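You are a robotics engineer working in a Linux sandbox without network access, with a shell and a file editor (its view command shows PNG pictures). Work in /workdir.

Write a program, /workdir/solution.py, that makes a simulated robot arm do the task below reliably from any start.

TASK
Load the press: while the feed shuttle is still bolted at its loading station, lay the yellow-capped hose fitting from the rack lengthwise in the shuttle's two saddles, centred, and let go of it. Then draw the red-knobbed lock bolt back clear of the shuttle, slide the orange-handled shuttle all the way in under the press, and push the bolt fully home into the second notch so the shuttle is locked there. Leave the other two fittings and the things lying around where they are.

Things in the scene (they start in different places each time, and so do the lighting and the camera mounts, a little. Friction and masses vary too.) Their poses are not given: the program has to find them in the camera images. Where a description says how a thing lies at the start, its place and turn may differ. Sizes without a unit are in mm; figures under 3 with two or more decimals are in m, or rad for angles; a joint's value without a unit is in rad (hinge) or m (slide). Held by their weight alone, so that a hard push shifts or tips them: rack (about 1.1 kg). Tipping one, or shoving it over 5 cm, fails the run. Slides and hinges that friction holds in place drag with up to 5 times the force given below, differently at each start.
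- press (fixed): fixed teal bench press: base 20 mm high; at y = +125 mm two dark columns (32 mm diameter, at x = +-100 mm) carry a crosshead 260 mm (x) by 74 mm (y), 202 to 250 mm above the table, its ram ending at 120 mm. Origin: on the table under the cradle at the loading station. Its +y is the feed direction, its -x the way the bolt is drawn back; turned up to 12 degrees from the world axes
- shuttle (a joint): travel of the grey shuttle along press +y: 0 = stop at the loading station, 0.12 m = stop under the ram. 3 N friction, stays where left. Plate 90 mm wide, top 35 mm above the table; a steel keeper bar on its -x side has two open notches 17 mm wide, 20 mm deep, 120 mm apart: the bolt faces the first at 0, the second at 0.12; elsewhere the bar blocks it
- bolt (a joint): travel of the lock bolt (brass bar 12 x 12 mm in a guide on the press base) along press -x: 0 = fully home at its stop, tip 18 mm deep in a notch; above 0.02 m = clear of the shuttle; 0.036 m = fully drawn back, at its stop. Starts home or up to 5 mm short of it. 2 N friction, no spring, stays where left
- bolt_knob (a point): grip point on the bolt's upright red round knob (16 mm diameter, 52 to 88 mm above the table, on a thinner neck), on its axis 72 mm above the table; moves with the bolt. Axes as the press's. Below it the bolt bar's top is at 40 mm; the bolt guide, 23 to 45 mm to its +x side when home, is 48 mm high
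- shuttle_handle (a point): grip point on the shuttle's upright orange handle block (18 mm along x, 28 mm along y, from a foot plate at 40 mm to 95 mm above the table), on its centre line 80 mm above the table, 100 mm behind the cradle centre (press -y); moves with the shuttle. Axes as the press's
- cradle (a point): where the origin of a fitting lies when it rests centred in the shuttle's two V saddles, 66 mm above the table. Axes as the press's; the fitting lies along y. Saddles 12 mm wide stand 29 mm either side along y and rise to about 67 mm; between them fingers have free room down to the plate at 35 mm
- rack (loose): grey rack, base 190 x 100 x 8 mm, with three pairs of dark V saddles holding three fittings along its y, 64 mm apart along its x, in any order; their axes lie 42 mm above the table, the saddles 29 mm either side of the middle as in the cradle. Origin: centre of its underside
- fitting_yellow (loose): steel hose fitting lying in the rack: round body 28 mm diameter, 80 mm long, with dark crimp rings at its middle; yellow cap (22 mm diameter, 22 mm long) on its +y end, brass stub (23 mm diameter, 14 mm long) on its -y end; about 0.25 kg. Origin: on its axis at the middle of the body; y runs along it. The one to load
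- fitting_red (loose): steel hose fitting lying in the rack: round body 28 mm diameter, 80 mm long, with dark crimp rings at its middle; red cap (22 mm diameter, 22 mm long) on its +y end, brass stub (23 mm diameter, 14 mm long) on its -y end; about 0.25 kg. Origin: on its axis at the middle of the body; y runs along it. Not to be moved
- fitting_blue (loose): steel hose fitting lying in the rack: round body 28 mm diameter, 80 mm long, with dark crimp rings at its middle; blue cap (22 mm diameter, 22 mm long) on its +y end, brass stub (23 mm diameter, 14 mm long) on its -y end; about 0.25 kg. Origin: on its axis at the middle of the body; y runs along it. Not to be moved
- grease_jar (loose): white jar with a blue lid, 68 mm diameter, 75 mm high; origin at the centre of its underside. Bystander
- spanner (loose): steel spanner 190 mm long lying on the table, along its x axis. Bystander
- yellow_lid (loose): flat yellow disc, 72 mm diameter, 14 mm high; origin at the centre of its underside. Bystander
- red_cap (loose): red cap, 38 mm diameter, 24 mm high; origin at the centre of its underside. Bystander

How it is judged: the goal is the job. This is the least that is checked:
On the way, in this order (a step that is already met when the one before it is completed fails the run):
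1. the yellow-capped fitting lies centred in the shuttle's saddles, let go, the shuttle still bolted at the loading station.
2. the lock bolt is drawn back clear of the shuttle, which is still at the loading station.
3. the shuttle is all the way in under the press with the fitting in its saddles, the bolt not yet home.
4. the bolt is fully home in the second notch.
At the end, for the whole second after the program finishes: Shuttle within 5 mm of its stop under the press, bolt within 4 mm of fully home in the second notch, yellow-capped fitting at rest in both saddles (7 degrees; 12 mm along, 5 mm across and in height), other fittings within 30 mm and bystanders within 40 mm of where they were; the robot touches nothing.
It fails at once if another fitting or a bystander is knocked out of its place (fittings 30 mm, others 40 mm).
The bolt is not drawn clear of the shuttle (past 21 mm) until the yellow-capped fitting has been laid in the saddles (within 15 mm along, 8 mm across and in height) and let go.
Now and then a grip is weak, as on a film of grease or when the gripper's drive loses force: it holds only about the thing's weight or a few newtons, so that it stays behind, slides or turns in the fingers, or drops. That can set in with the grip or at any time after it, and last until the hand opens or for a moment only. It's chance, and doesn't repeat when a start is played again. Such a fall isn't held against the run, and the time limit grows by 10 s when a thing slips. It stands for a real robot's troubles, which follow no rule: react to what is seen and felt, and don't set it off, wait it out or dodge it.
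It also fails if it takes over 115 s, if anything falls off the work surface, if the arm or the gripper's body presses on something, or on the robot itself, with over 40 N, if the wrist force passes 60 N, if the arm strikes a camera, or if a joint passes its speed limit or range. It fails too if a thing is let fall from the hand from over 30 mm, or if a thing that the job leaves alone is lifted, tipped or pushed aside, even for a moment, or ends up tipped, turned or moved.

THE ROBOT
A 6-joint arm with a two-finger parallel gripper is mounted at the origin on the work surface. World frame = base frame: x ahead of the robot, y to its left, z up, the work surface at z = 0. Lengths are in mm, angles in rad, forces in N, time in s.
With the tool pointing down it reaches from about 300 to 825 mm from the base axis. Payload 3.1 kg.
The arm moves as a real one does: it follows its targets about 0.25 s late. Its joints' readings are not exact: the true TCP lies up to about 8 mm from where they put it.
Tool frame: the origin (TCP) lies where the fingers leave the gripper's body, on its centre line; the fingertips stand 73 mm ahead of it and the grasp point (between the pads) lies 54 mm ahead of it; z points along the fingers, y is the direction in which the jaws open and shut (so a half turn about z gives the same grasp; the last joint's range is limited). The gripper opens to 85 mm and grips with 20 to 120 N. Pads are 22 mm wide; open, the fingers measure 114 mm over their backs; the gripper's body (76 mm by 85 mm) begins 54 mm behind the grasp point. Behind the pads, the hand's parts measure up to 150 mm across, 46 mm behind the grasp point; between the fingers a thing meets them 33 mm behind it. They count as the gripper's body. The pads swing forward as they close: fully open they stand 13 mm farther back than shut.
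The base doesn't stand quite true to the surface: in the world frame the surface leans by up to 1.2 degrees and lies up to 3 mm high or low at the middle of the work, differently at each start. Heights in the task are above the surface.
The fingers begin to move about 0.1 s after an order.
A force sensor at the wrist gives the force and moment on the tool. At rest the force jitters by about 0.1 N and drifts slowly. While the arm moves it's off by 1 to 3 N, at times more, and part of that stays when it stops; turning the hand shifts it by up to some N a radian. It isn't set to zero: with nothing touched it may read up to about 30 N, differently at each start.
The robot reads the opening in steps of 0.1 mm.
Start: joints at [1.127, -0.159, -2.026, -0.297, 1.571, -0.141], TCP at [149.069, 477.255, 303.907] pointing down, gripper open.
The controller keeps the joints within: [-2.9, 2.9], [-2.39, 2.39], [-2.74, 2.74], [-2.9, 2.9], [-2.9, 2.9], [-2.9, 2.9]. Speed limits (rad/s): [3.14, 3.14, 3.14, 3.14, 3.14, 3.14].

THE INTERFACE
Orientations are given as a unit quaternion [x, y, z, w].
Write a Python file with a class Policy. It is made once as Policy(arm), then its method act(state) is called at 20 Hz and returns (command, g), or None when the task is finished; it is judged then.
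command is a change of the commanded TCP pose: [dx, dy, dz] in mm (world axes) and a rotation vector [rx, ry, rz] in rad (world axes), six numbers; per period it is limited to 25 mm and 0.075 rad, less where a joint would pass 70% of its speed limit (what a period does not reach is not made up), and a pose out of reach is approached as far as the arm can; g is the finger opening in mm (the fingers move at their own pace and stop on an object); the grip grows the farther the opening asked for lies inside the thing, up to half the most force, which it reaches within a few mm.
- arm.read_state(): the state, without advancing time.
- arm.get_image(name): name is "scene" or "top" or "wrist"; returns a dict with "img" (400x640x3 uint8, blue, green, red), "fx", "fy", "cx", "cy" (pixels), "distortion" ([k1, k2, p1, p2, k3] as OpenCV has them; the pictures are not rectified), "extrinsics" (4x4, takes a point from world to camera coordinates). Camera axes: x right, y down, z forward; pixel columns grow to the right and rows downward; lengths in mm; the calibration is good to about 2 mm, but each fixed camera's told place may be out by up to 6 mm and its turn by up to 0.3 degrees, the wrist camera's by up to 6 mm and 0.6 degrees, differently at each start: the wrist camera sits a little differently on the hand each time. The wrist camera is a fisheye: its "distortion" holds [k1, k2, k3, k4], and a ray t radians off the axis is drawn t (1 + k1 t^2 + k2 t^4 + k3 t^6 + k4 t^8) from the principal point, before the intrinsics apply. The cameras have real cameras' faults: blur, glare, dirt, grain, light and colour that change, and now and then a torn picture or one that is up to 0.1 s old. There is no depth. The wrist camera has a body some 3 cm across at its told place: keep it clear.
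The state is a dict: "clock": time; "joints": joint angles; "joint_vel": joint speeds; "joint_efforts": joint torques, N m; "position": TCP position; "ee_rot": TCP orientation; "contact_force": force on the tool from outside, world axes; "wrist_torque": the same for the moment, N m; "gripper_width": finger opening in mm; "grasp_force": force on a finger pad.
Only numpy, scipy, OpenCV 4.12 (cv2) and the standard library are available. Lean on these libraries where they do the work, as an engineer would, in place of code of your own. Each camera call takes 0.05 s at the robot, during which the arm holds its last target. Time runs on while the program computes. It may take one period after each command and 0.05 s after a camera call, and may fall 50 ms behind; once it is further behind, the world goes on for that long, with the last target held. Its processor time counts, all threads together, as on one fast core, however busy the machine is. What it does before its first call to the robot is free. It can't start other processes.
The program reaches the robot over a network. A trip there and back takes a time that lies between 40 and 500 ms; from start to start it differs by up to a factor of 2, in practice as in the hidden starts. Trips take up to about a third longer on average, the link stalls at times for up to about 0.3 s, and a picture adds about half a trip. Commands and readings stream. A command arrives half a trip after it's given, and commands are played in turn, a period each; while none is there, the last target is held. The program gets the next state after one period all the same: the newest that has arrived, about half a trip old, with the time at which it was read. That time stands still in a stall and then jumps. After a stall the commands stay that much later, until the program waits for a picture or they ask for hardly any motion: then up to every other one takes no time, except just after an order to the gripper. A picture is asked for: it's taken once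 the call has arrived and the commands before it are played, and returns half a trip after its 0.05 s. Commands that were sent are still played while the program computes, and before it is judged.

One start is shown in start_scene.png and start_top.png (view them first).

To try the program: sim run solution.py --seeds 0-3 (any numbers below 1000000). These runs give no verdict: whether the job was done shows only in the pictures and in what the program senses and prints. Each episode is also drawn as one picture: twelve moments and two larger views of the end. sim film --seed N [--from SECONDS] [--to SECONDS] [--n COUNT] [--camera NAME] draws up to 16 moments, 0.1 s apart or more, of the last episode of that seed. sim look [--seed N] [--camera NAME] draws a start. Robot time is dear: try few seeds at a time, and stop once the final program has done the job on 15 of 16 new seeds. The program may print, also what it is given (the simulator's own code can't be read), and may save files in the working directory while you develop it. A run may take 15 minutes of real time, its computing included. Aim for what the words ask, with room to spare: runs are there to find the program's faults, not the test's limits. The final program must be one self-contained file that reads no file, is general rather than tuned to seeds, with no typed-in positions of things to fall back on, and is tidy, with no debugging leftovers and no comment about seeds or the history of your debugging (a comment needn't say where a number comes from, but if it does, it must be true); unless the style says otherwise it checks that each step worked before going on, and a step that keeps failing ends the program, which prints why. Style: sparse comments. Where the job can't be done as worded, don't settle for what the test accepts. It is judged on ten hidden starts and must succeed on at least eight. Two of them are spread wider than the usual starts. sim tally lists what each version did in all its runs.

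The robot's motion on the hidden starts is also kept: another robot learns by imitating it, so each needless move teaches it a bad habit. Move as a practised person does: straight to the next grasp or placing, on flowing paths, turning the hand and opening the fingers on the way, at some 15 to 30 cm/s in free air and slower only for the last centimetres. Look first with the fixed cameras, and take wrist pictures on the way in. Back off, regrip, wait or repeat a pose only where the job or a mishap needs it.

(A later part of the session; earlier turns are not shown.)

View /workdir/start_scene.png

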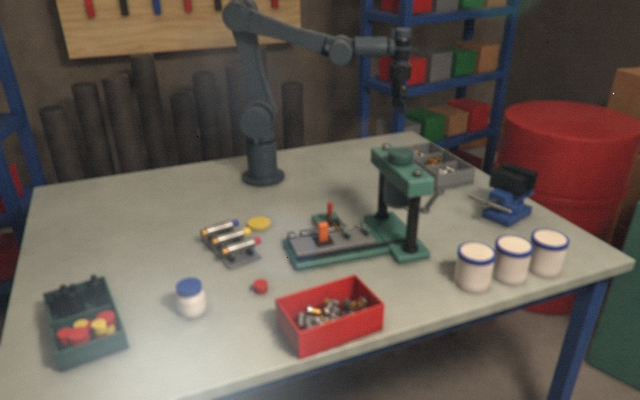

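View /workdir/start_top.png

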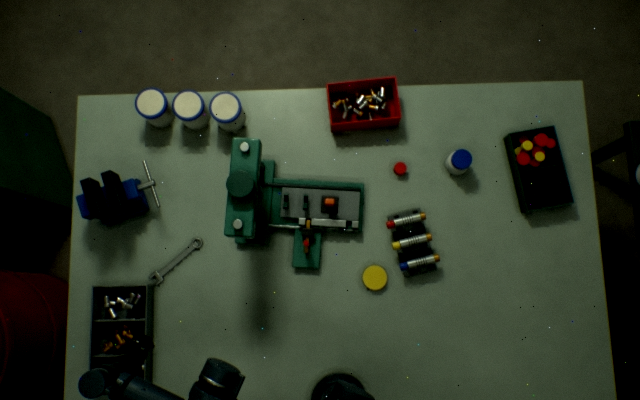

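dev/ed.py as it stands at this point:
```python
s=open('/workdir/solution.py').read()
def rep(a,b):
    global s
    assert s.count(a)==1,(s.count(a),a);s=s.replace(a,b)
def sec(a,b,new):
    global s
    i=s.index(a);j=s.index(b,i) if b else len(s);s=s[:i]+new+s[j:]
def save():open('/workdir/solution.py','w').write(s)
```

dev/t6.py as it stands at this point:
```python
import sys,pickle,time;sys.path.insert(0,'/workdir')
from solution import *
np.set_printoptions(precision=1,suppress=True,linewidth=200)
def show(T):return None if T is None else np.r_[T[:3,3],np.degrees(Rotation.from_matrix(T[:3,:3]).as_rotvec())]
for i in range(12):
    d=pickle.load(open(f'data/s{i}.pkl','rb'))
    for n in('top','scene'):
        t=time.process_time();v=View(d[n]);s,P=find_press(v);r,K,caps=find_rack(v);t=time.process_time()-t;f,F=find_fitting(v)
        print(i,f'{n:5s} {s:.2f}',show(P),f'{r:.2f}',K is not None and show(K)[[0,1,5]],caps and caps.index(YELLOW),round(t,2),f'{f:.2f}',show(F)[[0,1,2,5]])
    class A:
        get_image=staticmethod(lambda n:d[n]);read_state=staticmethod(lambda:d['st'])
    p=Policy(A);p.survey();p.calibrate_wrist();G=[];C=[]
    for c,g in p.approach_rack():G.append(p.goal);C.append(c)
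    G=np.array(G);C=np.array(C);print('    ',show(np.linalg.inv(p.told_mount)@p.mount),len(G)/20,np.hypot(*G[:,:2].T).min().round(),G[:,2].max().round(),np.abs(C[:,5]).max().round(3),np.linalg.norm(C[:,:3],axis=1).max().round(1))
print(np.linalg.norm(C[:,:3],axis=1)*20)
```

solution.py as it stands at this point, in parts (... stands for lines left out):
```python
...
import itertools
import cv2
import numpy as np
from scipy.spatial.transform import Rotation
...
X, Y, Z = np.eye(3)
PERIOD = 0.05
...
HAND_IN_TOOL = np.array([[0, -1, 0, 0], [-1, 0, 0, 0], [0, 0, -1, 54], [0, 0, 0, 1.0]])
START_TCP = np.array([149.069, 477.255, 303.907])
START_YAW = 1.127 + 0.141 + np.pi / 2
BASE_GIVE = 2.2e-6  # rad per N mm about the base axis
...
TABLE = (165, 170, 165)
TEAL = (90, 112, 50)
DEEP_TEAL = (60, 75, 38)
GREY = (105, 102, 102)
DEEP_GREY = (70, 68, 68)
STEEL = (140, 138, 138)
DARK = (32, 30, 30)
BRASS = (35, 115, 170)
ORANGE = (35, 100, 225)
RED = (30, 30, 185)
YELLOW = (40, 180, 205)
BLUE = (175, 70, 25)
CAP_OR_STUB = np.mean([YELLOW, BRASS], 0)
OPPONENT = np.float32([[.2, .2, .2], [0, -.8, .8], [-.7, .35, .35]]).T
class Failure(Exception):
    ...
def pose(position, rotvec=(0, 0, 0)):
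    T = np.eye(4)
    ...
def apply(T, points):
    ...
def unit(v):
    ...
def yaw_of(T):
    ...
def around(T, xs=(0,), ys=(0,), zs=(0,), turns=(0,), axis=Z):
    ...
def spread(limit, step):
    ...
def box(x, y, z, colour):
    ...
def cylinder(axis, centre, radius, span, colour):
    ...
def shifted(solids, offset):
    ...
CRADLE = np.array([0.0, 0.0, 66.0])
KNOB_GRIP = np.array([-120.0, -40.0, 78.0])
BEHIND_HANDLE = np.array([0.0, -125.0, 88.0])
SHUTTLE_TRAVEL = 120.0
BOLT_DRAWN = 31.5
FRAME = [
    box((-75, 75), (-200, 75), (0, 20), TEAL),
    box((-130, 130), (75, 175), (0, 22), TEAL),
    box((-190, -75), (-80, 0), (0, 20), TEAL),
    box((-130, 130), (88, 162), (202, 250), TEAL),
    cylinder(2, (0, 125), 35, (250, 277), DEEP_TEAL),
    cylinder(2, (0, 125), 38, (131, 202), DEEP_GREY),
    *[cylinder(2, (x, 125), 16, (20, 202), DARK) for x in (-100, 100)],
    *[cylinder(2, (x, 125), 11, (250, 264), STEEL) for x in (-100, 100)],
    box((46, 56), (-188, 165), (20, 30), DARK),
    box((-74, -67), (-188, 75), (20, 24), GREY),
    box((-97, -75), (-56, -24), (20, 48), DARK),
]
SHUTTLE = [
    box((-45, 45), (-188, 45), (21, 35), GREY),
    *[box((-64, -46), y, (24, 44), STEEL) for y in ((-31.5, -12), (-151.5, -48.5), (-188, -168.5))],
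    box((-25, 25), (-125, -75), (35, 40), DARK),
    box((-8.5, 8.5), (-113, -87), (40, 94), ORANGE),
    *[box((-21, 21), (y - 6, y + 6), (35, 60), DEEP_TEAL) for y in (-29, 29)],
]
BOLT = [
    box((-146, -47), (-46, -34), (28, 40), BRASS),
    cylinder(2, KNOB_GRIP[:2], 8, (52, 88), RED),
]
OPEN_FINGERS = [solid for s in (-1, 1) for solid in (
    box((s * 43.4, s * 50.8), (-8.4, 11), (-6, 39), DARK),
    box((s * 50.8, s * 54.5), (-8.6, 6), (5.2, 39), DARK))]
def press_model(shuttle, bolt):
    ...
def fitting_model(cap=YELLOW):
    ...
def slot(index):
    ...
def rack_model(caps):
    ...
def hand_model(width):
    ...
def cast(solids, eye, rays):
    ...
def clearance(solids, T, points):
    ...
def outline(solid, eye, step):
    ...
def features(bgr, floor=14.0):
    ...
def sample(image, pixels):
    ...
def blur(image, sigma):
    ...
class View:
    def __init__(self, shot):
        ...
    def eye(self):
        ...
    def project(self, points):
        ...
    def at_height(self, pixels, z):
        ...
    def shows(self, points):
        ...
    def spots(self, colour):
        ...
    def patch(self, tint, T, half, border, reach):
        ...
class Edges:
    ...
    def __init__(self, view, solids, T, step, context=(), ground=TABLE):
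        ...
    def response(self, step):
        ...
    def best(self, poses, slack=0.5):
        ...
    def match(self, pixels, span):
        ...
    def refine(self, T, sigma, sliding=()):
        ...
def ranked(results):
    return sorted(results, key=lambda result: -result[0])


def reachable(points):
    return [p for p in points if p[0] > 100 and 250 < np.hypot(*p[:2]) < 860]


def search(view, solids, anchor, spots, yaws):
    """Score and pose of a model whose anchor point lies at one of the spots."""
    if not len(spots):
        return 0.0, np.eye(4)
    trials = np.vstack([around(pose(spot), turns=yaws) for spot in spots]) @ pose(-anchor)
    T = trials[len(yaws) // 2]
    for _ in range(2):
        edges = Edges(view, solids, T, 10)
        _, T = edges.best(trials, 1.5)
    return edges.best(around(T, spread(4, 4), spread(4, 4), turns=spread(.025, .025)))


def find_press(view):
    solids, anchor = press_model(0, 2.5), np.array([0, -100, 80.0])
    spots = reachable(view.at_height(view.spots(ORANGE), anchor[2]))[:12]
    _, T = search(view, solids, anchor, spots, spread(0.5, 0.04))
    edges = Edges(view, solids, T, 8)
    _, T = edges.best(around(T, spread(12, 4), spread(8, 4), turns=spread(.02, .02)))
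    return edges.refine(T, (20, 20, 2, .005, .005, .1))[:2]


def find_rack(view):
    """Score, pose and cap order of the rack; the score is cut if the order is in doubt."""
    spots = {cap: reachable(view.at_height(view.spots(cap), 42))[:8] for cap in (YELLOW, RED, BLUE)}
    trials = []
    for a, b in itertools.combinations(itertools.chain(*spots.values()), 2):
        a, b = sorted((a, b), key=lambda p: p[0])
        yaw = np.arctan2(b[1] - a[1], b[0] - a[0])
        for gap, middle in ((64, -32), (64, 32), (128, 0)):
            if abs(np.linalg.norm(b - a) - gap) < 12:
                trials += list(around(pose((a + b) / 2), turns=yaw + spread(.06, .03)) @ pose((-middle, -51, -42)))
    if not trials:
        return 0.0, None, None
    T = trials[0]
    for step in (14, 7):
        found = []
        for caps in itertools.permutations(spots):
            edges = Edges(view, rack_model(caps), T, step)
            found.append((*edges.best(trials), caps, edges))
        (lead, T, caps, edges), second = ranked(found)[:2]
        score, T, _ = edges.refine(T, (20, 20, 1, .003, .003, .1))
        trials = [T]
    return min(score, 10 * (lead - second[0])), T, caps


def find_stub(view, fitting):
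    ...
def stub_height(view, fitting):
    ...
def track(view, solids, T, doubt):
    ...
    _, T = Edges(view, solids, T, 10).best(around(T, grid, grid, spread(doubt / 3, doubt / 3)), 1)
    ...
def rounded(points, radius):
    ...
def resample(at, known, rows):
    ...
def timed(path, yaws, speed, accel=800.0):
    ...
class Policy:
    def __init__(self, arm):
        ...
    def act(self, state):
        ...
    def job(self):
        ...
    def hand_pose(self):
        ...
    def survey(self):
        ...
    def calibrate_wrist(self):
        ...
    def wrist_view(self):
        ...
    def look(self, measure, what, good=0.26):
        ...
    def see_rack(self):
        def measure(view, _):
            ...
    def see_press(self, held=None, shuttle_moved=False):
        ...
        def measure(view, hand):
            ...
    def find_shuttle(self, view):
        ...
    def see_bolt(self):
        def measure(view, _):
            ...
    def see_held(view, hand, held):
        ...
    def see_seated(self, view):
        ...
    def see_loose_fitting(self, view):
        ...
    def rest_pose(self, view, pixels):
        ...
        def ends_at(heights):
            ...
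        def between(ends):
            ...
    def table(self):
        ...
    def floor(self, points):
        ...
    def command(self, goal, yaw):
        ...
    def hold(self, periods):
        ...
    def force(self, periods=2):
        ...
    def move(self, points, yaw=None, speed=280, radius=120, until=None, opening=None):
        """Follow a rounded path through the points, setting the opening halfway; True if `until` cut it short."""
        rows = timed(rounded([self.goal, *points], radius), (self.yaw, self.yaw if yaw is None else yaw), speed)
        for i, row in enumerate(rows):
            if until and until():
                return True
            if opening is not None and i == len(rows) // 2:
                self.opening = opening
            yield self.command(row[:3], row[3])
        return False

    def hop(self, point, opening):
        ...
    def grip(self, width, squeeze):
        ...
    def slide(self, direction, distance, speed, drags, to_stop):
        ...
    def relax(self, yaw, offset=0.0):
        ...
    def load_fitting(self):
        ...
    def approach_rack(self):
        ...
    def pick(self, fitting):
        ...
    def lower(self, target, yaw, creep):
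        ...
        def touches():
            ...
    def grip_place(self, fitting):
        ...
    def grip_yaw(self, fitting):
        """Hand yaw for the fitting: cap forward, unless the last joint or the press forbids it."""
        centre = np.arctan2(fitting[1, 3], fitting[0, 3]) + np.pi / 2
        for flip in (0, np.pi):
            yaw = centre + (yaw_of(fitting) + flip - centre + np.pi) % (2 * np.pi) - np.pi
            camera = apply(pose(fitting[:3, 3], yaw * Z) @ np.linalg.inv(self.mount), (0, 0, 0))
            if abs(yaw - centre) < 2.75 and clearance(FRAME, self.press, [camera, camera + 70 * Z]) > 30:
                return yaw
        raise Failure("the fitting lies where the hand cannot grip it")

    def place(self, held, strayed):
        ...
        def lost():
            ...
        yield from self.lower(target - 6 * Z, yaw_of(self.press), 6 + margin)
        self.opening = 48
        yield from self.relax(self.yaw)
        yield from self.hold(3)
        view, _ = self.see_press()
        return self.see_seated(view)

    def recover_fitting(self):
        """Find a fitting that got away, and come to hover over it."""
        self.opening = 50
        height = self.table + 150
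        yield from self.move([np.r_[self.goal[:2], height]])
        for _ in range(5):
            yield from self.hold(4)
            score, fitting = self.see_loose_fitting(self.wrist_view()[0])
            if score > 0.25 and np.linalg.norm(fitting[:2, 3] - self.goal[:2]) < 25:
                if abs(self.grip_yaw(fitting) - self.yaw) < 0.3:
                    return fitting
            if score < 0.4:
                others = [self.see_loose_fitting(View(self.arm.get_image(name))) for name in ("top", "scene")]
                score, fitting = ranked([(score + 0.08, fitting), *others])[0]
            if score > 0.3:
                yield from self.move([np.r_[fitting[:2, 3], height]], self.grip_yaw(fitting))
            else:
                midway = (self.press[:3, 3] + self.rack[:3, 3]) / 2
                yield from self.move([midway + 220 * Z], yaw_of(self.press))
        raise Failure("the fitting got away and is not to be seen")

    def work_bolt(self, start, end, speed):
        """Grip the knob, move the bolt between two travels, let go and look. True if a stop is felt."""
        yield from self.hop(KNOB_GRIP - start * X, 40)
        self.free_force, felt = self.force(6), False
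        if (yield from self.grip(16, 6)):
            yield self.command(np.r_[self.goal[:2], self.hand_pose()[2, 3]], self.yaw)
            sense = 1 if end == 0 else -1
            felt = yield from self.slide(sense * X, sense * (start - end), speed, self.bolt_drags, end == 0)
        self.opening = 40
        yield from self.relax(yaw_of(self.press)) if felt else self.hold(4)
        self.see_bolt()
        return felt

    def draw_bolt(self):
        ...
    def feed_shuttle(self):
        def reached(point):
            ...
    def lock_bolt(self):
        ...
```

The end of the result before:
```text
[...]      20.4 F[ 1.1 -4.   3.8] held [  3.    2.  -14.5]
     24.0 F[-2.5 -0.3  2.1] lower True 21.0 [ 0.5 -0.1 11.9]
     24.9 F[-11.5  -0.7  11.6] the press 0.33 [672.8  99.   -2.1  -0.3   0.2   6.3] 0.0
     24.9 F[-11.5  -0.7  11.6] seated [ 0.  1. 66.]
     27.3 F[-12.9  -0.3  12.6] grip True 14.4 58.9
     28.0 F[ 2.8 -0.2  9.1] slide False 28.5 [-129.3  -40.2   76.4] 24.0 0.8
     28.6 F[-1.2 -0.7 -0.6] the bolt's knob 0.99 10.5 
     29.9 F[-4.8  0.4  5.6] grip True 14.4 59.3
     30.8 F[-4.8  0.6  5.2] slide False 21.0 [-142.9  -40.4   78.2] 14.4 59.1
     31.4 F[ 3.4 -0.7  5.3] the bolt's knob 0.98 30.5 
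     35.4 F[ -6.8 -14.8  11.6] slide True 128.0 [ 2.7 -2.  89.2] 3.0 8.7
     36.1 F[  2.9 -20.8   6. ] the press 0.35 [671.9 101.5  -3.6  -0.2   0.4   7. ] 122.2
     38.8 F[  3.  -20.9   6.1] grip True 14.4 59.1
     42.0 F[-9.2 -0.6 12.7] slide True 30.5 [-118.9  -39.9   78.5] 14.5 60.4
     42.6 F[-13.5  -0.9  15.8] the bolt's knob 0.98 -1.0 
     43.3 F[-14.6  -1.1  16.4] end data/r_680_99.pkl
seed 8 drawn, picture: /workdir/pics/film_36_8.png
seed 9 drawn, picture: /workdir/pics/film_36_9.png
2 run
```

```bash
cd /workdir/dev; python3 - <<'E'
from ed import *
sec('    def recover_fitting','    def work_bolt','''    def recover_fitting(self):
        """Find a fitting that got away, and hover over it until it lies still."""
        self.opening = 50
        height, last = self.table + 150, np.full(2, np.inf)
        yield from self.move([np.r_[self.goal[:2], height]])
        for _ in range(8):
            yield from self.hold(4)
            score, fitting = self.see_loose_fitting(self.wrist_view()[0])
            if score > 0.25 and np.linalg.norm(fitting[:2, 3] - last) < 4:
                return fitting
            if score < 0.4:
                others = [self.see_loose_fitting(View(self.arm.get_image(name))) for name in ("top", "scene")]
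                score, fitting = ranked([(score + 0.08, fitting), *others])[0]
            if score > 0.35:
                last = fitting[:2, 3]
                if np.linalg.norm(last - self.goal[:2]) > 20 or abs(self.grip_yaw(fitting) - self.yaw) > 0.2:
                    yield from self.move([np.r_[last, height]], self.grip_yaw(fitting))
            else:
                last = np.full(2, np.inf)
                midway = (self.press[:3, 3] + self.rack[:3, 3]) / 2
                yield from self.move([midway + 220 * Z], yaw_of(self.press))
        raise Failure("the fitting got away and is not to be seen at rest")

''')
rep('''            if abs(yaw - centre) < 2.75 and clearance(FRAME, self.press, [camera, camera + 70 * Z]) > 30:
''','''            room = min(clearance(FRAME, self.press, [camera, camera + 70 * Z]) - 25,
                       clearance(FRAME, self.press, fitting[:3, 3] + np.outer((100, 190), Z)) - 44)
            if abs(yaw - centre) < 2.75 and room > 0:
''')
sec('def search(','def find_rack','''def find_press(view):
    """Score and pose of the press, tried with its handle on each orange spot."""
    solids, handle = press_model(0, 2.5), np.array([0, -100, 80.0])
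    spots = reachable(view.at_height(view.spots(ORANGE), handle[2]))[:12]
    if not spots:
        return 0.0, None
    trials = np.vstack([around(pose(spot), turns=spread(0.5, 0.04)) for spot in spots]) @ pose(-handle)
    T = pose(spots[0] - handle)
    for _ in range(2):
        _, T = Edges(view, solids, T, 10).best(trials, 1.5)
    edges = Edges(view, solids, T, 8)
    _, T = edges.best(around(T, spread(12, 4), spread(8, 4), turns=spread(.04, .02)))
    return edges.refine(T, (20, 20, 2, .005, .005, .1))[:2]


''')
rep('''        """Follow a rounded path through the points, setting the opening halfway; True if `until` cut it short."""''','''        """Follow a rounded path, setting the opening halfway; True if `until` cut it short."""''')
save()
E
sed -i 's/;f,F=find_fitting(v)//; s/,f.{f:.2f}.,show(F)\[\[0,1,2,5\]\]//' t6.py; cd ..; OMP_NUM_THREADS=1 python3 dev/t6.py | grep -E 'top|scene' | cut -c1-100; sed -n '/^class Policy/,$p' solution.py; awk 'length>118' solution.py
```

```text
0 top   0.54 [571.1 147.2   0.8   0.1   0.2  -3.9] 0.67 [ 442.2 -219.7    4.3] 2 0.22
0 scene 0.43 [555.2 154.8   2.    0.2   0.1  -3.9] 0.51 [ 430.5 -215.7    4.2] 2 0.22
1 top   0.61 [570.3 215.3  -0.9   0.3   0.2  10.1] 0.67 [ 442.  -227.2   -2.3] 0 0.25
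1 scene 0.37 [580.5 203.8  -0.8  -0.1   0.2  10. ] 0.48 [ 452.  -237.6   -3. ] 0 0.26
2 top   0.55 [607.8 -19.6  -0.6   0.2   0.    0.1] 0.63 [ 480.7 -436.2   -9. ] 2 0.19
2 scene 0.52 [596.  -14.3  -0.2   0.6  -0.4  -0.1] 0.48 [ 484.2 -436.8   -8.5] 2 0.17
3 top   0.56 [647.5 142.6   0.1  -0.2  -0.2   2. ] 0.63 [ 528.7 -242.6  -11.3] 0 0.2
3 scene 0.19 [684.8 127.7   0.5   0.2  -0.1   4.3] 0.51 [ 539.9 -243.3  -10.8] 0 0.21
4 top   0.67 [641.6  58.8   0.3  -0.2   0.2  -9.9] 0.62 [ 505.3 -349.2  -11.1] 1 0.22
4 scene 0.47 [636.8  58.2   2.6  -0.2   0.2  -9.6] 0.16 [832.6 -65.  -53.8] 1 0.23
5 top   0.57 [643.8 167.3  -1.5   0.4  -0.    1.7] 0.66 [ 552.2 -257.8    7. ] 2 0.21
5 scene 0.48 [637.1 165.7   0.5   0.3  -0.    1.9] 0.51 [ 557.1 -264.6    7.4] 2 0.19
6 top   0.66 [613.9 126.6   0.9  -0.1   0.2   8.5] 0.65 [ 533.  -285.8   -9.1] 0 0.19
6 scene 0.47 [607.  124.4   2.3  -0.    0.1   8. ] 0.37 [ 521.7 -287.5   -9.3] 0 0.18
7 top   0.62 [631.5  42.4  -0.5   0.4  -0.1   8.4] 0.54 [ 537.8 -375.6    0.7] 1 0.23
7 scene 0.50 [617.7  52.5   2.4   0.6  -0.2   7.8] 0.48 [ 532.8 -370.6    0.7] 1 0.21
8 top   0.67 [621.7 185.4   1.   -0.3   0.1   6.5] 0.68 [ 540.6 -262.6   -4.5] 0 0.18
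8 scene 0.50 [628.8 186.2  -3.6  -0.2  -0.2   6.2] 0.41 [ 551.4 -261.2   -4.5] 0 0.18
9 top   0.56 [680.2  98.7   0.   -0.2   0.4   6. ] 0.61 [ 557.7 -262.6   14.8] 2 0.21
9 scene 0.43 [672.1  97.6  -0.7  -0.3   0.    5.7] 0.52 [ 545.6 -263.8   14.5] 2 0.2
10 top   0.66 [569.3  59.1   0.8   0.2   0.5  -8.1] 0.66 [ 427.5 -337.4   11.7] 0 0.24
10 scene 0.40 [573.4  62.4   1.3   0.1   0.   -8.4] 0.55 [ 433.9 -335.5   11. ] 0 0.23
11 top   0.52 [571.4 154.3   0.4  -0.2  -0.3  -1.4] 0.39 [ 504.6 -277.8   -2.6] 1 0.26
11 scene 0.51 [572.1 149.3  -2.5  -0.3  -0.3  -2. ] 0.42 [ 504.8 -282.7   -2.7] 1 0.22
class Policy:
    def __init__(self, arm):
        self.arm = arm
        self.state = None
        self.forces, self.bolt_drags, self.free_force = [], [], None
        self.goal, self.yaw, self.opening = START_TCP - 54 * Z, START_YAW, 85.0
        self.told_mount = self.mount = None
        self.press = self.rack = self.caps = None
        self.press_fits, self.decoys = [], []
        self.shuttle, self.bolt = 0.0, 2.5
        self.steps = self.job()

    def act(self, state):
        self.state = state
        self.forces.append(np.array(state["contact_force"]))
        try:
            return next(self.steps, None)
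        except Failure as failure:
            print(f"Stopped: {failure}")
            return None

    def job(self):
        self.survey()
        self.calibrate_wrist()
        yield from self.load_fitting()
        yield from self.draw_bolt()
        yield from self.feed_shuttle()
        yield from self.lock_bolt()
        yield from self.move([self.goal + 60 * Z])

    # Seeing

    def hand_pose(self):
        return pose(self.state["position"], Rotation.from_quat(self.state["ee_rot"]).as_rotvec()) @ HAND_IN_TOOL

    def survey(self):
        presses, racks = [], []
        for camera in ("top", "scene") * 3:
            view = View(self.arm.get_image(camera))
            presses = ranked(presses + [find_press(view)])
            racks = ranked(racks + [find_rack(view)])
            if camera == "top":
                yellow = view.at_height(view.spots(CAP_OR_STUB)[:24], 35)
            if min(presses[0][0], racks[0][0]) > 0.36:
                break
        if min(presses[0][0], racks[0][0]) < 0.22:
            raise Failure("the fixed cameras do not show the press and the rack")
        _, self.press = presses[0]
        _, self.rack, self.caps = racks[0]
        self.press_fits = [self.press]
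        cap = apply(self.rack, slot(self.caps.index(YELLOW)) + 51 * Y)
        self.decoys = [p for p in yellow if np.linalg.norm(p - cap) > 30]

    def calibrate_wrist(self):
        """Find where the wrist camera really sits from how it sees the open fingertips."""
        for _ in range(4):
            view = View(self.arm.get_image("wrist"))
            self.state = self.arm.read_state()
            view.extrinsics = self.told_mount = view.extrinsics @ self.hand_pose()
            view.occluders = [(hand_model(100)[::2], np.eye(4))]
            edges = Edges(view, OPEN_FINGERS, np.eye(4), 1.5)
            _, T = edges.best(around(np.eye(4), spread(8, 2), spread(8, 2), spread(6, 3)))
            score, T, _ = edges.refine(T, (4, 4, 3, 1e-4, 1e-4, .006))
            if score > 0.35:
                self.mount = self.told_mount @ T
                return
        raise Failure("the wrist camera does not show the fingers")

    def wrist_view(self):
        """A wrist picture and the pose of the hand when it was taken."""
        view = View(self.arm.get_image("wrist"))
        self.state = self.arm.read_state()
        self.forces = [np.array(self.state["contact_force"])]
        hand = np.linalg.inv(view.extrinsics) @ self.told_mount
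        view.extrinsics = self.mount @ np.linalg.inv(hand)
        view.occluders = [(hand_model(self.state["gripper_width"]), hand)]
        return view, hand

    def look(self, measure, what, good=0.26):
        """Measure on a wrist picture, and on more of them while the match is poor."""
        results = []
        for _ in range(3):
            results = ranked(results + [measure(*self.wrist_view())])
            if results[0][0] > good:
                break
        if results[0][0] < good / 2:
            raise Failure(f"the wrist camera does not show {what}")
        return results[0][1:]

    def see_rack(self):
        def measure(view, _):
            edges, T = track(view, rack_model(self.caps), self.rack, 24)
            return edges.refine(T, (20, 20, 6, .006, .006, .02))

        self.rack, _ = self.look(measure, "the rack")
        return self.rack @ pose(slot(self.caps.index(YELLOW)))

    def see_press(self, held=None, shuttle_moved=False):
        """Update the pose of the press and the shuttle's travel; returns the view and hand pose."""
        def measure(view, hand):
            travel, sliding = self.shuttle, ()
            if shuttle_moved:
                travel, sliding = self.find_shuttle(view), len(FRAME) + np.arange(len(SHUTTLE))
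            fitting = self.press @ pose(CRADLE + travel * Y) if held is None else hand @ held
            view.occluders.append(([cylinder(1, (0, 0), 17, (-60, 68), DARK)], fitting))
            doubt = 24 if len(self.press_fits) == 1 else 4
            edges, T = track(view, press_model(travel, self.bolt), self.press, doubt)
            score, T, slid = edges.refine(T, (doubt, doubt, doubt / 3, .004, .004, .006), sliding)
            view.occluders.pop()
            return score, T, travel + slid, view, hand

        T, self.shuttle, view, hand = self.look(measure, "the press")
        self.press_fits.append(T)
        fits = np.array(self.press_fits)
        position = np.average(fits[1:, :3, 3], 0, 2.0 ** np.arange(len(fits) - 1))
        self.press = pose(position, Rotation.from_matrix(fits[:, :3, :3]).mean().as_rotvec())
        return view, hand

    def find_shuttle(self, view):
        found = []
        for travel in (20, 60, 100):
            T = self.press @ pose(travel * Y)
            edges = Edges(view, SHUTTLE, T, 8, shifted(FRAME, -travel * Y))
            found.append(edges.best(around(T, ys=spread(22, 2)), 1))
        return (np.linalg.inv(self.press) @ ranked(found)[0][1])[1, 3]

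    def see_bolt(self):
        def measure(view, _):
            knob_top = self.press @ pose(KNOB_GRIP + (-18, 0, 6))
            score, offset = view.patch((0, -1, 1), knob_top, (7, 3), (10, 0), (24, 0))
            return score, 18 - offset[0]

        self.bolt, = self.look(measure, "the bolt's knob", 0.7)

    @staticmethod
    def see_held(view, hand, held):
        """Offset of the held fitting's stub from where it should be; NaN if it is not seen."""
        score, offset = find_stub(view, hand @ held)
        return offset + stub_height(view, hand @ held) * Z if score > 0.55 else np.full(3, np.nan)

    def see_seated(self, view):
        """Pose of the fitting if it lies along the saddles, else None."""
        T = self.press @ pose(CRADLE)
        for again in range(3):
            score, offset = find_stub(self.wrist_view()[0] if again else view, T)
            if score > 0.55 and abs(offset[0]) < 4:
                return T @ pose(offset * Y)
        return None

    def see_loose_fitting(self, view):
        """Score and pose of the yellow fitting lying anywhere, found by its cap and its stub."""
        pixels = view.spots(CAP_OR_STUB)[:24]
        pixels = [p for p in pixels if reachable(view.at_height(p[None], self.table + 35))]
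        handle_and_bolt = [(0, -100, 85), (0, -100, 55), *((x, -40, 36) for x in (-60, -105, -138))]
        decoys = np.vstack([*self.decoys, apply(self.press, handle_and_bolt)])
        sizes = 18 * view.focal[0] / np.linalg.norm(decoys - view.eye, axis=1)
        old = [int((np.linalg.norm(view.project(decoys) - p, axis=1) < sizes).any()) for p in pixels]
        redness = [np.arctan2(*view.features[int(row), int(col), 1:]) for col, row in pixels]
        found = [(0.0, None)]
        for i, j in itertools.combinations(range(len(pixels)), 2):
            T = None if old[i] and old[j] else self.rest_pose(view, np.array([pixels[i], pixels[j]]))
            if T is None:
                continue
            # The stub is the redder end.
            lean = np.clip(0.4 * (redness[i] - redness[j]), -0.06, 0.06)
            for (turn, bonus), ground in itertools.product(((0, lean), (np.pi, -lean)), (TABLE, DEEP_GREY)):
                trial = T @ pose(0 * Z, turn * Z) @ pose(-2 * Y)
                edges = Edges(view, fitting_model(), trial, 3, ground=ground)
                score, trial = edges.best(around(trial, spread(1, 1), spread(6, 1.5)))
                found.append((score + bonus - 0.12 * (old[i] + old[j]), trial))
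        return ranked(found)[0]

    def rest_pose(self, view, pixels):
        """Pose of a fitting at rest with its ends at these two pixels; None if they do not suit one."""
        def ends_at(heights):
            return np.vstack([view.at_height(p[None], z) for p, z in zip(pixels, heights)])

        def between(ends):
            axis = ends[1] - ends[0]
            turn = Rotation.from_euler("ZX", [np.arctan2(-axis[0], axis[1]), np.arcsin(unit(axis)[2])])
            return pose(ends.mean(0), turn.as_rotvec()), abs(np.linalg.norm(axis) - 98)

        for seat in (self.press @ pose(CRADLE), self.rack @ pose(slot(self.caps.index(YELLOW)))):
            ends = ends_at([seat[2, 3]] * 2)
            local = apply(np.linalg.inv(seat), ends)
            if np.abs(local[:, 0]).max() < (7 if view.fisheye else 18) and abs(local[:, 1].mean()) < 32:
                T, misfit = between(ends)
                return T if misfit < 12 else None
        heights, along, slopes = np.full(2, self.table + 45), spread(50, 5), spread(0.6, 0.02)
        for _ in range(3):
            T, misfit = between(ends_at(heights))
            if misfit > 40:
                return None
            under = self.floor(around(T, spread(6, 6), along)[:, :3, 3]).reshape(3, -1).max(0)
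            middles = (under + 14 - np.outer(slopes, along)).max(1)
            # Lowest centre of mass, but level where it may be balanced on an edge.
            rest = (middles + 12 * np.abs(slopes)).argmin()
            heights = middles[rest] + slopes[rest] * np.array([-49, 49])
        T, misfit = between(ends_at(heights))
        return T if misfit < 12 else None

    @property
    def table(self):
        return (self.press[2, 3] + self.rack[2, 3]) / 2

    def floor(self, points):
        """Height of the table, or of the rack or the press bed, under each point."""
        tops = np.full(len(points), self.table)
        bed = [solid for solid in press_model(self.shuttle, self.bolt) if solid[0][0, 2] < 100]
        rack = rack_model([None if cap == YELLOW else cap for cap in self.caps])
        for solids, T in ((bed, self.press), (rack, self.rack)):
            p = apply(np.linalg.inv(T), points)[:, :2]
            for (low, high), _, _ in solids:
                inside = ((p > low[:2]) & (p < high[:2])).all(1)
                tops[inside] = np.maximum(tops[inside], T[2, 3] + high[2])
        return tops

    # Moving

    def command(self, goal, yaw):
        step, turn = goal - self.goal, np.clip(yaw - self.yaw, -0.07, 0.07)
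        step /= max(1, np.linalg.norm(step) / 20)
        self.goal, self.yaw = self.goal + step, self.yaw + turn
        return np.r_[step, 0, 0, turn], self.opening

    def hold(self, periods):
        for _ in range(periods):
            yield self.command(self.goal, self.yaw)

    def force(self, periods=2):
        return np.median(self.forces[-periods:], 0)

    def move(self, points, yaw=None, speed=280, radius=120, until=None, opening=None):
        """Follow a rounded path, setting the opening halfway; True if `until` cut it short."""
        rows = timed(rounded([self.goal, *points], radius), (self.yaw, self.yaw if yaw is None else yaw), speed)
        for i, row in enumerate(rows):
            if until and until():
                return True
            if opening is not None and i == len(rows) // 2:
                self.opening = opening
            yield self.command(row[:3], row[3])
        return False

    def hop(self, point, opening):
        """Go to a point of the press, arching over the things on it unless the hand is there already."""
        target = apply(self.press, point)
        via = []
        if np.linalg.norm(target - self.goal) > 45:
            via = [np.r_[p[:2], self.press[2, 3] + 140] for p in (self.goal, target)]
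        yield from self.move([*via, target], yaw_of(self.press), radius=35, opening=opening)

    def grip(self, width, squeeze):
        """Close on a thing of the given width; True if it is there."""
        while self.opening > width - squeeze:
            self.opening = max(self.opening - 3, width - squeeze)
            yield from self.hold(1)
        widths = {}
        for _ in range(30):
            widths[self.state["clock"]] = self.state["gripper_width"]
            last = list(widths.values())[-2:]
            if len(last) == 2 and last[1] < width + 3 and np.ptp(last) < 0.5:
                break
            yield from self.hold(1)
        return -4.5 < self.state["gripper_width"] - width < 3 and self.state["grasp_force"] > 0.5

    def slide(self, direction, distance, speed, drags, to_stop):
        """Move a slide along a press axis; with `to_stop`, feel for its stop. True if a stop is felt."""
        direction = self.press[:3, :3] @ direction
        start, yaw = self.goal, self.yaw
        widest = self.state["gripper_width"] + 3
        plan = timed(rounded([0 * X, max(distance, 0.5) * X], 0), (0, 0), speed, 400)[:, 0]
        lead = 0.0
        for i in range(len(plan) + (80 if to_stop else 5)):
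            drag = (self.free_force - self.force()) @ direction
            gone = (self.hand_pose()[:3, 3] - start) @ direction
            late = max(i - len(plan), 0) * PERIOD * to_stop
            along = plan[min(i, len(plan) - 1)] + 1.6 * late
            if 2 < gone < min(along, distance - 4) and drag > 1.5:
                drags.append(drag)
            usual = np.clip(np.median(drags), 2, 17) if len(drags) > 1 else 13
            if drag > (usual + 4 if late and gone > distance - 5 else 26):
                return True
            if self.state["gripper_width"] > max(widest, 16):
                return False
            # The arm is soft about its base: meet the drag by turning the target ahead about it.
            torque = np.cross(self.goal, direction)[2] * (usual + 7 * late)
            lead += np.clip(BASE_GIVE * torque - lead, -0.001, 0.001)
            yield self.command(apply(pose(0 * Z, lead * Z), start + along * direction), yaw + lead)
        return False

    def relax(self, yaw, offset=0.0):
        """Bring the target to where the hand is, so that it stops pressing."""
        target = np.r_[self.hand_pose()[:3, 3] + offset, yaw]
        for row in np.linspace(np.r_[self.goal, self.yaw], target, 5)[1:]:
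            yield self.command(row[:3], row[3])

    # The job

    def load_fitting(self):
        yield from self.approach_rack()
        fitting, strayed = self.see_rack(), False
        for _ in range(5):
            held = yield from self.pick(fitting)
            fitting = None if held is None else (yield from self.place(held, strayed))
            strayed = fitting is None
            if strayed:
                fitting = yield from self.recover_fitting()
            seated = np.linalg.inv(self.press @ pose(CRADLE)) @ fitting
            if np.all(np.abs(seated[:3, 3]) < (3, 6, 2)) and abs(seated[1, 1]) > 0.998:
                return
        raise Failure("the fitting could not be laid centred in the saddles")

    def approach_rack(self):
        target = apply(self.rack, slot(self.caps.index(YELLOW))) + 65 * Z
        # Pass outside the arm's inner reach, and over the crosshead if that is near.
        via = (self.goal + target) / 2
        via = np.r_[unit(via[:2]) * max(np.linalg.norm(via[:2]), 375), self.goal[2]]
        points = [via, target + 70 * Z, target]
        while via[2] < 450 and clearance(FRAME[3:], self.press, rounded([self.goal, *points], 250)[::20]) < 95:
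            via[2] += 15
        self.opening = 50
        yield from self.move(points, yaw_of(self.rack), radius=250)

    def pick(self, fitting):
        """Grip the fitting; returns its pose in the hand, or None."""
        yaw = self.grip_yaw(fitting)
        target, self.opening = self.grip_place(fitting)
        tight = target[2] > fitting[2, 3] + 1
        if (yield from self.lower(target, yaw, 6 if tight else 0)):
            yield from self.relax(yaw, 4 * Z)
        if not (yield from self.grip(28, 10)):
            return None
        return np.linalg.inv(pose(self.goal, yaw * Z)) @ fitting

    def lower(self, target, yaw, creep):
        """Come down on a point, creeping the last stretch; stops on contact and returns True."""
        def touches():
            return self.force()[2] - rest[2] > (4 if self.goal[2] < target[2] + creep else 9)

        rest, near = self.force(5), target + creep * Z
        above = np.r_[near[:2], max((self.goal[2] + near[2]) / 2, near[2] + 0.1)]
        touched = yield from self.move([above, near], yaw, 150, until=touches)
        if creep and not touched:
            touched = yield from self.move([target], speed=4, until=touches)
        return touched

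    def grip_place(self, fitting):
        """Grasp point and opening, as near the middle as leaves the fingers room."""
        for along, opening in itertools.product((0, -10, 10, -20, 20, -30, 30), (50, 38)):
            T = fitting @ pose(along * Y)
            sides = np.outer((-1, 1), (14, opening / 2, opening / 2 + 11)).ravel()
            height = max(T[2, 3], self.floor(around(T, sides, spread(12, 6))[:, :3, 3]).max() + 23)
            if height < T[2, 3] + 14:
                return np.r_[T[:2, 3], height], opening
        raise Failure("the fitting lies where the fingers have no room")

    def grip_yaw(self, fitting):
        """Hand yaw for the fitting: cap forward, unless the last joint or the press forbids it."""
        centre = np.arctan2(fitting[1, 3], fitting[0, 3]) + np.pi / 2
        for flip in (0, np.pi):
            yaw = centre + (yaw_of(fitting) + flip - centre + np.pi) % (2 * np.pi) - np.pi
            camera = apply(pose(fitting[:3, 3], yaw * Z) @ np.linalg.inv(self.mount), (0, 0, 0))
            room = min(clearance(FRAME, self.press, [camera, camera + 70 * Z]) - 25,
                       clearance(FRAME, self.press, fitting[:3, 3] + np.outer((100, 190), Z)) - 44)
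            if abs(yaw - centre) < 2.75 and room > 0:
                return yaw
        raise Failure("the fitting lies where the hand cannot grip it")

    def place(self, held, strayed):
        """Carry the fitting to the saddles and let go; returns its pose there, or None if it is lost."""
        def lost():
            grips.append(self.state["grasp_force"])
            return self.state["gripper_width"] < 22 or (len(grips) > 8 and max(grips[-8:]) < 0.05)

        grips = []
        before = self.see_held(*self.wrist_view(), held)
        cradle, yaw = apply(self.press, CRADLE), yaw_of(self.press)
        hang = 54 * abs(held[2, 1]) - held[2, 3]
        if np.linalg.norm((cradle - self.goal)[:2]) < 30 and abs(yaw - self.yaw) < 0.2:
            points = [self.goal + 12 * Z, cradle + (15 + hang) * Z]
        else:
            height = cradle[2] + 75 + hang
            points = [np.r_[self.goal[:2], height], np.r_[cradle[:2], height], cradle + (30 + hang) * Z]
        if (yield from self.move(points, yaw, radius=60, until=lost)):
            return None
        view, hand = self.see_press(held)
        if lost():
            return None
        after = self.see_held(view, hand, held)
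        steady = np.all(np.abs(after - before) < (4, 2.5, 5)) and min(grips) > max(grips) / 2
        margin = 28 if np.isnan(after[0]) else 3 if steady and not strayed else 15
        margin += 29 * abs(held[2, 1])
        target = apply(self.press, CRADLE - held[:3, 3] * (0, 1, 1) - np.nan_to_num(after) * Y)
        yield from self.lower(target - 6 * Z, yaw_of(self.press), 6 + margin)
        self.opening = 48
        yield from self.relax(self.yaw)
        yield from self.hold(3)
        view, _ = self.see_press()
        return self.see_seated(view)

    def recover_fitting(self):
        """Find a fitting that got away, and hover over it until it lies still."""
        self.opening = 50
        height, last = self.table + 150, np.full(2, np.inf)
        yield from self.move([np.r_[self.goal[:2], height]])
        for _ in range(8):
            yield from self.hold(4)
            score, fitting = self.see_loose_fitting(self.wrist_view()[0])
            if score > 0.25 and np.linalg.norm(fitting[:2, 3] - last) < 4:
                return fitting
            if score < 0.4:
                others = [self.see_loose_fitting(View(self.arm.get_image(name))) for name in ("top", "scene")]
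                score, fitting = ranked([(score + 0.08, fitting), *others])[0]
            if score > 0.35:
                last = fitting[:2, 3]
                if np.linalg.norm(last - self.goal[:2]) > 20 or abs(self.grip_yaw(fitting) - self.yaw) > 0.2:
                    yield from self.move([np.r_[last, height]], self.grip_yaw(fitting))
            else:
                last = np.full(2, np.inf)
                midway = (self.press[:3, 3] + self.rack[:3, 3]) / 2
                yield from self.move([midway + 220 * Z], yaw_of(self.press))
        raise Failure("the fitting got away and is not to be seen at rest")

    def work_bolt(self, start, end, speed):
        """Grip the knob, move the bolt between two travels, let go and look. True if a stop is felt."""
        yield from self.hop(KNOB_GRIP - start * X, 40)
        self.free_force, felt = self.force(6), False
        if (yield from self.grip(16, 6)):
            yield self.command(np.r_[self.goal[:2], self.hand_pose()[2, 3]], self.yaw)
            sense = 1 if end == 0 else -1
            felt = yield from self.slide(sense * X, sense * (start - end), speed, self.bolt_drags, end == 0)
        self.opening = 40
        yield from self.relax(yaw_of(self.press)) if felt else self.hold(4)
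        self.see_bolt()
        return felt

    def draw_bolt(self):
        for _ in range(4):
            # Gripping a little behind the knob keeps the jaws from forcing the bolt against its stop.
            yield from self.work_bolt(max(self.bolt, 3), BOLT_DRAWN, 60)
            if self.bolt > 24:
                return
        raise Failure("the bolt does not come clear of the shuttle")

    def feed_shuttle(self):
        def reached(point):
            return apply(np.linalg.inv(self.press), point)[1] - BEHIND_HANDLE[1]

        # Pushed with the fingertips: clamped to the handle, the arm binds sideways in the guide.
        gap, drags = -8 * Y, []
        yield from self.hop(BEHIND_HANDLE + gap, 3)
        self.free_force = self.force(6)
        for _ in range(3):
            felt = yield from self.slide(Y, SHUTTLE_TRAVEL - reached(self.goal), 110, drags, to_stop=True)
            pushed = reached(self.hand_pose()[:3, 3])
            yield from self.relax(yaw_of(self.press), self.press[:3, :3] @ gap)
            yield from self.hold(3)
            self.see_press(shuttle_moved=True)
            if (self.shuttle + pushed) / 2 > SHUTTLE_TRAVEL - (3 if felt else 0.5):
                return
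        raise Failure("the shuttle does not reach its stop under the press")

    def lock_bolt(self):
        for _ in range(4):
            felt = yield from self.work_bolt(np.clip(self.bolt, 1.5, 34), 0, 35)
            if self.bolt < (3 if felt else 1.6):
                return
        raise Failure("the bolt does not go home into the second notch")
```

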